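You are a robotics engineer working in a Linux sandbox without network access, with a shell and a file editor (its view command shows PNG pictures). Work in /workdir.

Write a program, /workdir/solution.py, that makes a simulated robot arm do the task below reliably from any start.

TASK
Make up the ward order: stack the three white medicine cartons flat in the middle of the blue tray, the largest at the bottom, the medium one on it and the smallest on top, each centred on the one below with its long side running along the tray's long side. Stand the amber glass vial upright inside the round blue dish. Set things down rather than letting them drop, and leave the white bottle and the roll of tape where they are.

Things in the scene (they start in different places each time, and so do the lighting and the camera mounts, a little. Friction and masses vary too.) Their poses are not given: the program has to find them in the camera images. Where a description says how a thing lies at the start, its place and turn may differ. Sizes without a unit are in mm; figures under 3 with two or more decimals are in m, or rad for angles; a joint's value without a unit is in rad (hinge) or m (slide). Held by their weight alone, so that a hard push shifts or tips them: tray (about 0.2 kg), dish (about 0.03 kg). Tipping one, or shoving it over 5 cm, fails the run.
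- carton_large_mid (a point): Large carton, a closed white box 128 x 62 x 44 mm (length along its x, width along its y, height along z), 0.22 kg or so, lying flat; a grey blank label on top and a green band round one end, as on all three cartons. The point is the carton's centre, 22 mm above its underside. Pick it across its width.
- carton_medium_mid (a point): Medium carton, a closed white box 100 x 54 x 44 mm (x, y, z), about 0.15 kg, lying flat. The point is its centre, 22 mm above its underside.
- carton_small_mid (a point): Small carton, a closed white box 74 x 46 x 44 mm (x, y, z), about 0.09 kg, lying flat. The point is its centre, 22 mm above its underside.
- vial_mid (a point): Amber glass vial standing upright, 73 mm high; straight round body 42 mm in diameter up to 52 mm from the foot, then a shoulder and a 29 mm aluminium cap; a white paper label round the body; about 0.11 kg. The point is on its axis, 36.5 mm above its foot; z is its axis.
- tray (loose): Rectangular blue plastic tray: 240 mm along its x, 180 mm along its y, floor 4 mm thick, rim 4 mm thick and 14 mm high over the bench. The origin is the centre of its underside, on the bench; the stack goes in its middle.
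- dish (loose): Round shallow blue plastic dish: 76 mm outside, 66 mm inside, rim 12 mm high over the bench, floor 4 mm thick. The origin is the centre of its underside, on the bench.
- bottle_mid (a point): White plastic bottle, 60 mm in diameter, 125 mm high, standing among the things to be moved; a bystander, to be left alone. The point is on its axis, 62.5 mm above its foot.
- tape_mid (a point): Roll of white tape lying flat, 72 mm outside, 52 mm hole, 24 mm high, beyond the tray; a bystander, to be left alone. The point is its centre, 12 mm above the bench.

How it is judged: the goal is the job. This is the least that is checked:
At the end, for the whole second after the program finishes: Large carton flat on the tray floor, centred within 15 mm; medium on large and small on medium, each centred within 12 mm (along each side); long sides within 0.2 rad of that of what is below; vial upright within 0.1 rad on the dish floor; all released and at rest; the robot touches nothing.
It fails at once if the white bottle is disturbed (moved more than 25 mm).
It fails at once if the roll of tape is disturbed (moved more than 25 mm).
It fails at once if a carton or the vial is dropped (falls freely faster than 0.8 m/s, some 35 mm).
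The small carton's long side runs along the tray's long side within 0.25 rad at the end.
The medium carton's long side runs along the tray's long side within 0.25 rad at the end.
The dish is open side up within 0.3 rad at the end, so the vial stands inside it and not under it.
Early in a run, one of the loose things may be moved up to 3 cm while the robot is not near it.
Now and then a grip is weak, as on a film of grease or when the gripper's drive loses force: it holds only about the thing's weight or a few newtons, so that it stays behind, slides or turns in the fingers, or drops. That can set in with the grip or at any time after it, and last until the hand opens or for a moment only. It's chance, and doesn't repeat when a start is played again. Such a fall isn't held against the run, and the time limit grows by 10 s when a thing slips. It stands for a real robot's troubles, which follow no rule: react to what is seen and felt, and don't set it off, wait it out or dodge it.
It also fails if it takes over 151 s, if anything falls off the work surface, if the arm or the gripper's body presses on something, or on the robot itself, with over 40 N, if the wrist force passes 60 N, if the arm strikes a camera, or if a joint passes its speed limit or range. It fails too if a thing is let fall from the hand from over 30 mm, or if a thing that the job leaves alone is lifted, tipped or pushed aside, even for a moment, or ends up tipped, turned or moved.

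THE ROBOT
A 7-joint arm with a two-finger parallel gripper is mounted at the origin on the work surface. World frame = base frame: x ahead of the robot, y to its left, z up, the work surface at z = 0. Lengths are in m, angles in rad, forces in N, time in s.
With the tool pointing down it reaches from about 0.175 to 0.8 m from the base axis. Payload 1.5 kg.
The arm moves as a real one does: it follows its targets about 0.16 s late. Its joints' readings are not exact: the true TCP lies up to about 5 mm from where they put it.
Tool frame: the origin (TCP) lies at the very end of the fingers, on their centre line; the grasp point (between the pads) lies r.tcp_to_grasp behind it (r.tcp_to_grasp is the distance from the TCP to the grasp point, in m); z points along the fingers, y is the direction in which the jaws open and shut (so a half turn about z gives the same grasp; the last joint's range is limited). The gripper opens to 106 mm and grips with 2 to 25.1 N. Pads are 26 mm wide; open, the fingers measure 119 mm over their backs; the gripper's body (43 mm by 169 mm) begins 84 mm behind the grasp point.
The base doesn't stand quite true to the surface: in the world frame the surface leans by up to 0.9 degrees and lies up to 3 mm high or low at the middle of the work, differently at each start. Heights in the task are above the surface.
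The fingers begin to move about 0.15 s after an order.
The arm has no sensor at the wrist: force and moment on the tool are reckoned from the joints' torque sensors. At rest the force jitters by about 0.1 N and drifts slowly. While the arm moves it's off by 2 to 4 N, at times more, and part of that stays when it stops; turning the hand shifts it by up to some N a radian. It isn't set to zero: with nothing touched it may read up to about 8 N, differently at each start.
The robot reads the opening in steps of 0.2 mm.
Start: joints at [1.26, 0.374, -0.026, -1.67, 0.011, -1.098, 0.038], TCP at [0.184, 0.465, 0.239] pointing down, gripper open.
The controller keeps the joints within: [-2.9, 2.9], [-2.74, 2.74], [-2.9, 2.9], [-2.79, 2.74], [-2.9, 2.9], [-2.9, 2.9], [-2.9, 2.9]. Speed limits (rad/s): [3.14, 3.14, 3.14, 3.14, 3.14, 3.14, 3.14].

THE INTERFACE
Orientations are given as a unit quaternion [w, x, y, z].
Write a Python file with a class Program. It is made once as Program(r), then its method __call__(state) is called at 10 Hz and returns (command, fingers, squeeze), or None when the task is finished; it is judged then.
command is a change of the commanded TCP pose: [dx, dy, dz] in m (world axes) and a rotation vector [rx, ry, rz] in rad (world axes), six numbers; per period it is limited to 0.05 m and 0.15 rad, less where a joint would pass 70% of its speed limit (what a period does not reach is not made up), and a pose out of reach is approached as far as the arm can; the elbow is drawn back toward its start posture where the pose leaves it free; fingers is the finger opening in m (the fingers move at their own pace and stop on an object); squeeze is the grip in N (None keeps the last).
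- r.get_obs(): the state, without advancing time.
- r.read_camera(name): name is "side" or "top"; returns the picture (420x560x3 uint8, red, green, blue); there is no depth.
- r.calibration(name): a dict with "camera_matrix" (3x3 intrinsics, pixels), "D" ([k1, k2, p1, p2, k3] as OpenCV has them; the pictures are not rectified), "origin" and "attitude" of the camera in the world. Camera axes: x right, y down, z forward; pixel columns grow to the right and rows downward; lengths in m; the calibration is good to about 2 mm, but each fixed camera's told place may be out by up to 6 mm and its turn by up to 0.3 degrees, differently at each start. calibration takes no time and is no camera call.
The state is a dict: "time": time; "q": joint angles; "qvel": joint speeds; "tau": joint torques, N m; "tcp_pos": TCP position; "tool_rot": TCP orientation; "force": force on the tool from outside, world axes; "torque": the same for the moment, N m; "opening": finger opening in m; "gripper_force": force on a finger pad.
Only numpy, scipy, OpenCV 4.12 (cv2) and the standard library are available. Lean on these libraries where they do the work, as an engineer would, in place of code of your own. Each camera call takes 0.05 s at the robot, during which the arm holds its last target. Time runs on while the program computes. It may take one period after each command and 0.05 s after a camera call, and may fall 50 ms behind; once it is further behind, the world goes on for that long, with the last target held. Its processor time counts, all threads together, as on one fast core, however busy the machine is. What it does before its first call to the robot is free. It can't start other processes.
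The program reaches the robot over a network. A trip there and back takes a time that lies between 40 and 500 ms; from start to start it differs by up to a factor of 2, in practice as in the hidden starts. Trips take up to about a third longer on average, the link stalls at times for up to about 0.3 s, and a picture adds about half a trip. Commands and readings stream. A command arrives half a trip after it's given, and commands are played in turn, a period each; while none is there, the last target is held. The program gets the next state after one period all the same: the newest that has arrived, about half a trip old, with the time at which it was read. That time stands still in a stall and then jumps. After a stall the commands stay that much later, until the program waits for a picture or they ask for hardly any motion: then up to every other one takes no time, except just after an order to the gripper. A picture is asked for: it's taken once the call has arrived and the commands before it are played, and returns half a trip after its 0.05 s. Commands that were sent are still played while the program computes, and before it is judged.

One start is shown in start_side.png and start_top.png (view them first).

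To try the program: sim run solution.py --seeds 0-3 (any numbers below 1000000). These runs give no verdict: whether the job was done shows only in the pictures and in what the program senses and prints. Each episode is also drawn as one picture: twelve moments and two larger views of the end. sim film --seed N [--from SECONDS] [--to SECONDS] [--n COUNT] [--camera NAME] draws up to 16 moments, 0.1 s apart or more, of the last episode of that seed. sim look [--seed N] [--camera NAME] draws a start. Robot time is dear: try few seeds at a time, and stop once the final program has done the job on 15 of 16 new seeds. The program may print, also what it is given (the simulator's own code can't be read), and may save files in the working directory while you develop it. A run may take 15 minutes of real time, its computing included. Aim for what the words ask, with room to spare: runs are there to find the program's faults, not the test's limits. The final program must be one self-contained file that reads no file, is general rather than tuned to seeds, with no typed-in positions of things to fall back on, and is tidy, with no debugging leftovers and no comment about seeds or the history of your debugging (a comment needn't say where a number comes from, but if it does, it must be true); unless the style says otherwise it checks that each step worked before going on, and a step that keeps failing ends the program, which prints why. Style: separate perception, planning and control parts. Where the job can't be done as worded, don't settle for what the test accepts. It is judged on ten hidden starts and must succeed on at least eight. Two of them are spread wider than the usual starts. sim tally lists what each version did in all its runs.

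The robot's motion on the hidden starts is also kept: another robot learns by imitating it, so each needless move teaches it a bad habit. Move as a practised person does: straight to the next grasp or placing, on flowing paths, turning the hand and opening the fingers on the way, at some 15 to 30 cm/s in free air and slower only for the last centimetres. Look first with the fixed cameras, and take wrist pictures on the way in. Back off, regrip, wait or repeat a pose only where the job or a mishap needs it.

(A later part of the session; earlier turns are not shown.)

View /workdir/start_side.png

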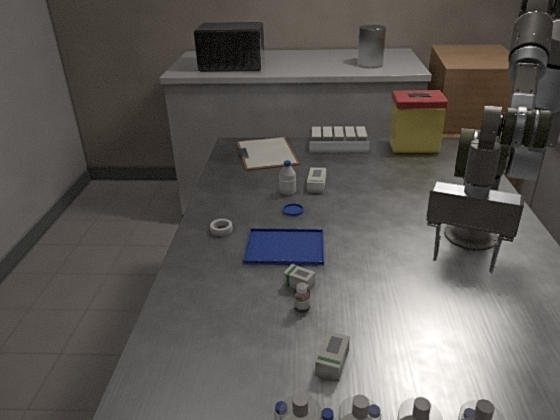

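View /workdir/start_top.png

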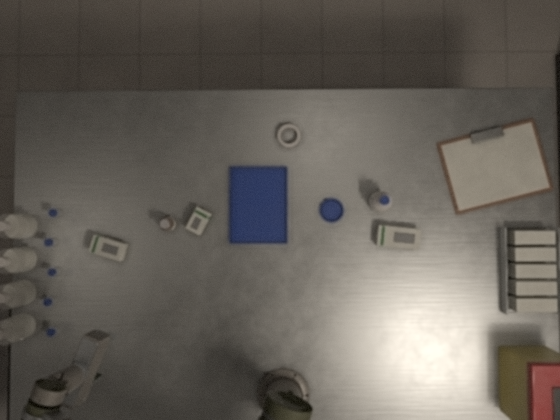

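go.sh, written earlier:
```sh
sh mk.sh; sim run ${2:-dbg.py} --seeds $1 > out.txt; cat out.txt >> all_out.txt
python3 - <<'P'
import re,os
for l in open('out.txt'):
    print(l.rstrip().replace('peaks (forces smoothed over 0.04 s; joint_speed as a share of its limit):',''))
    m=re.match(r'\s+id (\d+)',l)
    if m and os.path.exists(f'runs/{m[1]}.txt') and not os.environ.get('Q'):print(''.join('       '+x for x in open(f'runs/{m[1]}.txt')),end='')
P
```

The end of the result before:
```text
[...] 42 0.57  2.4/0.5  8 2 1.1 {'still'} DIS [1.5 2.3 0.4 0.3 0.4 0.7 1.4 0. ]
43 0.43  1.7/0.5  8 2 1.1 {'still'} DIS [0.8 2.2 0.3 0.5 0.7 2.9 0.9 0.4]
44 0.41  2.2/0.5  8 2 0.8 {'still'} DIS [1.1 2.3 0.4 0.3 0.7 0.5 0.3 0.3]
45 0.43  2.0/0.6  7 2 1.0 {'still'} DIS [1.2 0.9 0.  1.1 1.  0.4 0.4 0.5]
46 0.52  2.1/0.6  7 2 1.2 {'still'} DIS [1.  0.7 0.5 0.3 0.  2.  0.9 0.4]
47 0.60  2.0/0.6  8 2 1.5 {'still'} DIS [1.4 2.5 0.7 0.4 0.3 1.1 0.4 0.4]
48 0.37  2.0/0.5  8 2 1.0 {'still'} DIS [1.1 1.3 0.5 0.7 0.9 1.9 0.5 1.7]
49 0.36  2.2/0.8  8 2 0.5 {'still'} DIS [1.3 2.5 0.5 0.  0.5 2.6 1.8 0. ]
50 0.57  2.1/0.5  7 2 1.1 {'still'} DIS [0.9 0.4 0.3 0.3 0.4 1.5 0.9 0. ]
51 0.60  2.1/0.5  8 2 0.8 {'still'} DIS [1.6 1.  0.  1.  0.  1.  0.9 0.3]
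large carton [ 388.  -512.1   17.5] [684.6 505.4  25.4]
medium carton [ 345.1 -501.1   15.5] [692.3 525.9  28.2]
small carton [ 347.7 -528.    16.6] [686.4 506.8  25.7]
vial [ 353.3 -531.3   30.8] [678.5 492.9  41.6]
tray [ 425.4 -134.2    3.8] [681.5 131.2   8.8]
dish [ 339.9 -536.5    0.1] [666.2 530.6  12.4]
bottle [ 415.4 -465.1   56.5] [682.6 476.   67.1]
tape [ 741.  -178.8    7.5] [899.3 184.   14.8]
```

```bash
cd /workdir; sh go.sh 5,8,102,103,111,116,117,124 | sed "s/, 'lag'.*//"
```

```text
seed 5: ran (34.64 s, 1.15 s of it while the program computed)
   {'wrist_N': 18.94, 'joint_speed': 0.32}
  printed:
    id 75800
       0.5 pick large carton [ 404.6 -197.2   14.6] [-17.2   0. ] 106 [ 0.   0.  -4.5] 0.01s
       5.7 check ['top', 'side'] medium carton moved [ 18.1 -14.8   0. ]
       7.7 inhand large carton (array([-1.5,  0. , -2.8]), 0.0
       9.1 touch [ 0.6 -0.4  0.5] 11.8
       9.6 pick medium carton [574.4 175.7  18.5] [-45.1   0. ] 98 [ 0.   0.  -4.5] 0.01s
       15.0 inhand medium carton (array([-0.9, -0. , -4.3]), 0.0
       16.3 touch [ 0.2 -0.2 -0.6] 12.1
       16.7 pick small carton [ 425.4 -432.3   11.3] [-2.8  0. ] 90 [ 0.   0.  -4.5] 0.02s
       23.3 inhand small carton (array([-4. , -0. ,  1.5]), 0.0
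       24.5 touch [ 0.5 -0.4  1. ] 12.6
       24.9 pick vial [530.5 367.9  28.9] [-0.  0.] 86 [ 0.   0.  -9.5] 0.01s
       30.4 inhand vial (array([ 1.9,  0. , -5.3]), 0.0
       31.7 touch [ 1.5 -0.1 -0.3] 10.1
    The order is made up.
      end large carton [-2.6 -1.2 -0. ] 0.6;  end medium carton [ 1.2 -1.2 -0. ] -0.7;  end small carton [-1.9  2.8  0. ] 2.2;  end vial [0.7 1.9 0. ] 14.2;
seed 8: ran (35.94 s, 1.12 s of it while the program computed)
   {'wrist_N': 19.95, 'joint_speed': 0.36}
  printed:
    id 75551
       0.2 pick large carton [449.4 210.5  17.8] [-46.1   0. ] 106 [ 0.   0.  -4.5] 0.03s
       3.8 check ['side'] large carton moved [16.7  5.5  0. ]
       4.0 check ['top', 'side'] large carton moved [16.7  4.4  0. ]
       4.0 pick large carton [466.1 214.9  17.8] [-46.6   0. ] 106 [ 0.   0.  -4.5] 0.01s
       8.4 inhand large carton (array([-1.5, -0. , -0.3]), 0.0
       9.2 touch [ 0.  -0.2  4.6] 18.5
       9.5 pick medium carton [470.6 445.1  17. ] [29.9  0. ] 98 [ 0.   0.  -4.5] 0.01s
       16.9 inhand medium carton (array([ 0.7, -0. ,  0. ]), 0.0
       18.1 touch [ 0.6 -0.3 -0.7] 12.5
       18.6 pick small carton [646.8 255.8  15.9] [60.1  0. ] 90 [ 0.   0.  -4.5] 0.02s
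       25.1 inhand small carton (array([ 2.8, -0. , -4. ]), 0.0
       26.4 touch [ 0.7 -0.3 -0.3] 9.3
       26.9 pick vial [ 420.4 -274.4   26.8] [15.  0.] 86 [ 0.   0.  -9.5] 0.01s
       32.0 inhand vial (array([-1., -0., -4.]), 0.0
       33.1 touch [ 0.8 -0.7  0.4] 3.5
    The order is made up.
      end large carton [-0.1  0.9  0. ] -1.2;  end medium carton [ 1.7  0.3 -0. ] -0.5;  end small carton [ 0.2 -2.  -0. ] -2.9;  end vial [ 2.3 -1.8  0. ] -0.5;
seed 102: ran (47.28 s, 1.38 s of it while the program computed)
   {'wrist_N': 17.44, 'joint_speed': 0.28}
  printed:
    id 61450
       0.2 pick large carton [ 487.2 -456.6   14.9] [5.8 0. ] 106 [ 0.   0.  -4.5] 0.02s
       4.8 check ['side'] large carton moved [-21.5  -6.4   0. ]
       5.1 check ['top', 'side'] large carton moved [-21.5  -5.1   0. ]
       5.1 pick large carton [ 465.7 -461.7   14.9] [5.1 0. ] 106 [ 0.   0.  -4.5] 0.00s
       7.0   grip 0.0 106.0 z20
       10.0 inhand large carton (array([-7.1,  0. ,  4.3]), 0.0
       12.3 touch [ 0.5 -0.3 -4.7] 8.7
       12.8 pick medium carton [ 563.1 -317.2   15. ] [-84.6  11.5] 98 [ 1.4  0.  -4.6] 0.12s
       20.2 inhand medium carton (array([-0.9, -0. , -2.3]), 0.0
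       21.5 touch [ 0.1 -0.2 -0.4] 13.2
       21.9 pick small carton [683.4 209.1  19.7] [33.1  0. ] 90 [ 0.   0.  -4.5] 0.01s
       27.6 inhand small carton (array([-0.7, -0. ,  2.5]), 0.0
       28.9 touch [ 0.6 -0.2 -0.6] 10.5
       29.1 pick vial [519.7 491.3  31.1] [0. 0.] 86 [ 0.   0.  -9.5] 0.02s
       33.1   grip 11.9 41.5 z31
       33.2   grip 3.8 41.5 z31
       33.3   grip 3.7 41.5 z32
       33.4   grip 3.7 41.5 z42
       33.5   grip 0.0 33.8 z58
       33.6   grip 3.4 28.2 z76
       37.1 relocate vial True [518.3 490.5  39.9] up [  0.   0. 100.] 0.38s
       37.1 pick vial [518.3 490.5  30.4] [0. 0.] 86 [ 0.   0.  -9.5] 0.01s
       43.1 inhand vial (array([-1.2, -0. ,  1.5]), 0.0
       44.4 touch [ 1.1 -0.3 -1.2] 15.2
    At 33.5 s the vial slipped.
    The order is made up.
      end large carton [-4.9 -0.6 -0. ] -0.8;  end medium carton [0.6 1.6 0. ] 0.7;  end small carton [-1.  -1.7 -0. ] 0.6;  end vial [-0.9  1.2  0. ] 0.0;
seed 103: ran (36.68 s, 0.75 s of it while the program computed)
   {'wrist_N': 12.23, 'joint_speed': 0.32}
  printed:
    id 67671
       0.2 pick large carton [ 469.  -313.8   15.4] [74.1  0. ] 106 [ 0.   0.  -4.5] 0.01s
       5.4 check ['top', 'side'] dish moved [16.  24.4  0. ]
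       8.3 inhand large carton (array([-9.9, -0. ,  6.2]), 0.0
       10.5 touch [ 0.7 -0.5 -5.2] 8.8
       10.8 pick medium carton [422.6 513.8  16.6] [-35.9   0. ] 98 [ 0.   0.  -4.5] 0.01s
       14.9 check ['top', 'side'] large carton moved [0.7 7.3 0. ]
       18.7 inhand medium carton (array([ 4.3, -0. , -1.3]), 0.0
       19.9 touch [ 0.5 -0.3  0.5] 11.3
       20.2 pick small carton [539.4 212.   14.8] [66.9  0. ] 90 [ 0.   0.  -4.5] 0.02s
       25.7 inhand small carton (array([ 1.9, -0. , -1.6]), 0.0
       26.9 touch [ 0.4 -0.3  0.5] 10.2
       27.2 pick vial [ 677.8 -225.5   23.7] [15.  0.] 86 [ 0.   0.  -9.5] 0.01s
       30.9   grip 8.9 41.5 z72
       32.8 inhand vial (array([ 0.9,  0. , -2.1]), 0.0
       33.9 touch [ 0.9 -1.3  1.2] 8.0
    The order is made up.
      end large carton [ 3.5  7.3 -0. ] 0.1;  end medium carton [-1.1  2.8  0. ] 0.3;  end small carton [-0.3  1.2 -0. ] -0.4;  end vial [ 5.  -4.4  0. ] -0.0;
seed 111: ran (39.1 s, 1.29 s of it while the program computed)
   {'wrist_N': 15.61, 'joint_speed': 0.25}
  printed:
    id 83269
       0.3 pick large carton [638.3 271.2  16.9] [102.6   0. ] 106 [ 0.   0.  -4.5] 0.03s
       4.3 check ['top', 'side'] dish moved [26.7 -7.4  0. ]
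       7.2 inhand large carton (array([ 0.3, -0. , -0.3]), 0.0
       8.3 touch [ 0.9 -0.5  0.6] 11.1
       8.6 pick medium carton [474.1 328.8  16.8] [90.  0.] 98 [ 0.   0.  -4.5] 0.02s
       15.6 inhand medium carton (array([ 3.1, -0. , -3. ]), 0.0
       16.8 touch [ 0.8 -0.5  0.9] 13.2
       17.1 pick small carton [464.5 484.8  16.2] [88.8  0. ] 90 [ 0.   0.  -4.5] 0.02s
       24.7 inhand small carton (array([ 2. , -0. , -1.3]), 0.0
       25.8 touch [ 0.5 -0.4  1.1] 9.8
       26.1 pick vial [ 484.2 -235.6   27.6] [0. 0.] 86 [ 0.   0.  -9.5] 0.02s
       29.6   grip 4.0 42.1 z27
       29.8   grip 2.3 42.2 z27
       29.9   grip 2.3 42.1 z30
       29.9   grip 2.3 41.5 z38
       30.1   grip 2.3 41.5 z53
       30.1   grip 2.2 28.9 z71
       31.0 pick vial [ 482.  -234.2   28.3] [0. 0.] 86 [ 0.   0.  -9.5] 0.01s
       34.9 inhand vial (array([-0.3,  0. , -0.3]), 0.0
       36.1 touch [ 1.3 -1.1  0.4] 8.8
    At 30.1 s the vial slipped.
    The order is made up.
      end large carton [-1.2  2.6 -0. ] 0.1;  end medium carton [0.4 0.3 0. ] 2.5;  end small carton [ 1.7 -0.4  0. ] 3.9;  end vial [ 0.4 -1.4  0. ] -0.0;
seed 116: ran (33.67 s, 1.03 s of it while the program computed)
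   {'wrist_N': 12.35, 'joint_speed': 0.32}
  printed:
    id 87996
       0.3 pick large carton [553.9 255.5  19.7] [55.2  0. ] 106 [ 0.   0.  -4.5] 0.01s
       3.8 check ['top', 'side'] medium carton moved [-2.9 25.5  0. ]
       6.2 inhand large carton (array([ 1.4, -0. , -3.8]), 0.0
       7.2 touch [ 0.9 -0.3  3.3] 10.5
       7.5 pick medium carton [ 521.9 -254.2   17.6] [15.8  0. ] 98 [ 0.   0.  -4.5] 0.01s
       13.1 inhand medium carton (array([-1.2,  0. , -2.3]), 0.0
       14.3 touch [ 0.5 -0.2 -0.1] 10.4
       14.6 pick small carton [ 410.8 -424.1   17.1] [81.3  0. ] 90 [ 0.   0.  -4.5] 0.01s
       22.4 inhand small carton (array([-4.9,  0. , -2.3]), 0.0
       23.6 touch [ 0.5 -0.5  0.4] 9.6
       23.9 pick vial [577.7 377.   28.9] [15.  0.] 86 [ 0.   0.  -9.5] 0.01s
       29.4 inhand vial (array([-2.3, -0. , -1.1]), 0.0
       30.7 touch [ 1.8  0.4 -0.4] 8.9
    The order is made up.
      end large carton [-0.7  1.9  0. ] -0.6;  end medium carton [ 0.4  0.7 -0. ] 0.4;  end small carton [ 1.5  0.2 -0. ] 0.4;  end vial [ 0.8 -1.2  0. ] -0.2;
seed 117: ran (61.12 s, 1.96 s of it while the program computed)
   {'wrist_N': 19.67, 'joint_speed': 0.61}
  printed:
    id 40881
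       0.5 pick large carton [567.3 230.6  20.3] [36.1  0. ] 106 [ 0.   0.  -4.5] 0.01s
       4.4 check ['top', 'side'] vial moved [ -3.1 -18.8   0. ]
       7.1 inhand large carton (array([-2.2,  0. ,  0.4]), 0.0
       8.3 touch [ 0.6 -0.4  0.5] 10.3
       8.6 pick medium carton [ 572.6 -361.9   26.2] [ 8.6 22.9] 80 [-7.7  0.  11.3] 0.19s
       11.8   grip 0.0 80.1 z29
       14.2 inhand medium carton (array([ -4.9,   0. , -26.8]), -9.0
       14.9 touch [-21.7 -29.7  24.6] 13.8
       15.2 pick medium carton [ 656.5 -168.4   63.6] [-5.1  0. ] 98 [ 0.   0.  -4.5] 0.01s
       16.5 check ['side'] medium carton moved [-5.3 36.   0. ]
       16.8 check ['top', 'side'] medium carton moved [ 7.3 40.   0. ]
       16.8 pick medium carton [ 663.9 -128.4   63.6] [-4.2  0. ] 98 [ 0.   0.  -4.5] 0.01s
       17.7 check ['side'] medium carton moved [-8.  29.9  0. ]
       18.0 check ['top', 'side'] medium carton moved [-14.1  -9.6   0. ]
       18.0 pick medium carton [ 649.7 -138.    63.6] [-2.8  0. ] 98 [ 0.   0.  -4.5] 0.01s
       23.4 check ['top', 'side'] medium carton moved [22.1 23.   0. ]
       23.4 check ['top', 'side'] large carton moved [ 7.1 16.9  0. ]
       23.4 check ['top', 'side'] tray moved [5.3 9.9 0. ]
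       23.4 pick medium carton [ 672.  -115.4   63.9] [-6.6  0. ] 98 [ 0.   0.  -4.5] 0.01s
       25.7 check ['side'] medium carton moved [-17.2   1.6   0. ]
       26.0 check ['top', 'side'] medium carton moved [-16.3   4.6   0. ]
       26.0 pick medium carton [ 655.7 -110.8   63.9] [0.5 0. ] 98 [ 0.   0.  -4.5] 0.02s
       31.7 pick medium carton [ 655.6 -114.6   63.7] [-3.4  0. ] 98 [ 0.   0.  -4.5] 0.01s
       38.9 pick medium carton [ 655.9 -114.2   63.7] [-3.8  0. ] 98 [ 0.   0.  -4.5] 0.01s
       45.7 pick medium carton [ 655.3 -115.8   63.8] [-1.5  0. ] 98 [ 0.   0.  -4.5] 0.01s
       52.7 pick medium carton [ 656.3 -115.8   63.5] [-2.9  0. ] 98 [ 0.   0.  -4.5] 0.01s
    At 20.3 s the fingers did not close on the medium carton.
    At 28.6 s the fingers did not close on the medium carton.
    At 35.8 s the fingers did not close on the medium carton.
    At 42.6 s the fingers did not close on the medium carton.
    At 49.5 s the fingers did not close on the medium carton.
    At 56.6 s the fingers did not close on the medium carton.
    Stopped: the medium carton keeps going wrong.
      end large carton [-1.7 -4.2 -0. ] 0.1;  end medium carton [32.9 -2.5 -0. ] 4.9;  end small carton [ 304.9 -325.4  -87.1] -18.6;  end vial [-176.4  800.7  -11.8] 7.4;
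seed 124: ran (42.51 s, 1.12 s of it while the program computed)
   {'wrist_N': 14.96, 'joint_speed': 0.27}
  printed:
    id 23320
       0.2 pick large carton [480.1 417.7  18.2] [108.5   0. ] 106 [ 0.   0.  -4.5] 0.02s
       3.7 check ['top', 'side'] tray moved [18.8 -5.   0. ]
       7.2 inhand large carton (array([-2.7,  0. ,  9.9]), 0.0
       8.9 touch [ 1.  -0.3  0.1] 16.1
       9.2 pick medium carton [623.  332.8  16.9] [54.8  0. ] 98 [ 0.   0.  -4.5] 0.01s
       15.5 inhand medium carton (array([ 0.3, -0. ,  1.2]), 0.0
       16.8 touch [ 0.7 -0.2 -0.9] 13.5
       17.1 pick small carton [ 389.8 -356.1   15.5] [-63.1   0. ] 90 [ 0.   0.  -4.5] 0.03s
       21.1   grip 2.4 45.9 z15
       21.2   grip 2.2 45.9 z20
       21.3   grip 2.2 45.9 z31
       21.4   grip 0.0 44.0 z46
       22.2 pick small carton [ 391.  -357.    15.8] [-63.1   0. ] 90 [ 0.   0.  -4.5] 0.03s
       27.4 inhand small carton (array([-0.9, -0. , -2.8]), 0.0
       28.6 touch [ 0.1 -0.2 -0.1] 12.4
       28.9 pick vial [ 600.9 -345.    24.2] [30.  0.] 86 [ 0.   0.  -9.5] 0.02s
       31.3 check ['side'] vial hidden [0. 0. 0.]
       36.0 inhand vial None
       37.5 touch [ 1.1 -0.3  1.6] 7.0
       39.1 check ['top', 'side'] dish gone [0. 0. 0.]
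    At 21.5 s the small carton slipped.
    The order is made up.
      end large carton [ 2.   4.2 -0. ] 0.3;  end medium carton [ 1.6 -1.1  0. ] -0.5;  end small carton [-0.2  0.5  0. ] -1.1;  end vial [0.6 3.5 0. ] 15.0;
seed 5 drawn, picture: /workdir/pics/film_72_5.png
seed 8 drawn, picture: /workdir/pics/film_72_8.png
seed 102 drawn, picture: /workdir/pics/film_72_102.png
seed 103 drawn, picture: /workdir/pics/film_72_103.png
seed 111 drawn, picture: /workdir/pics/film_72_111.png
seed 116 drawn, picture: /workdir/pics/film_72_116.png
seed 117 drawn, picture: /workdir/pics/film_72_117.png
seed 124 drawn, picture: /workdir/pics/film_72_124.png
8 run
```

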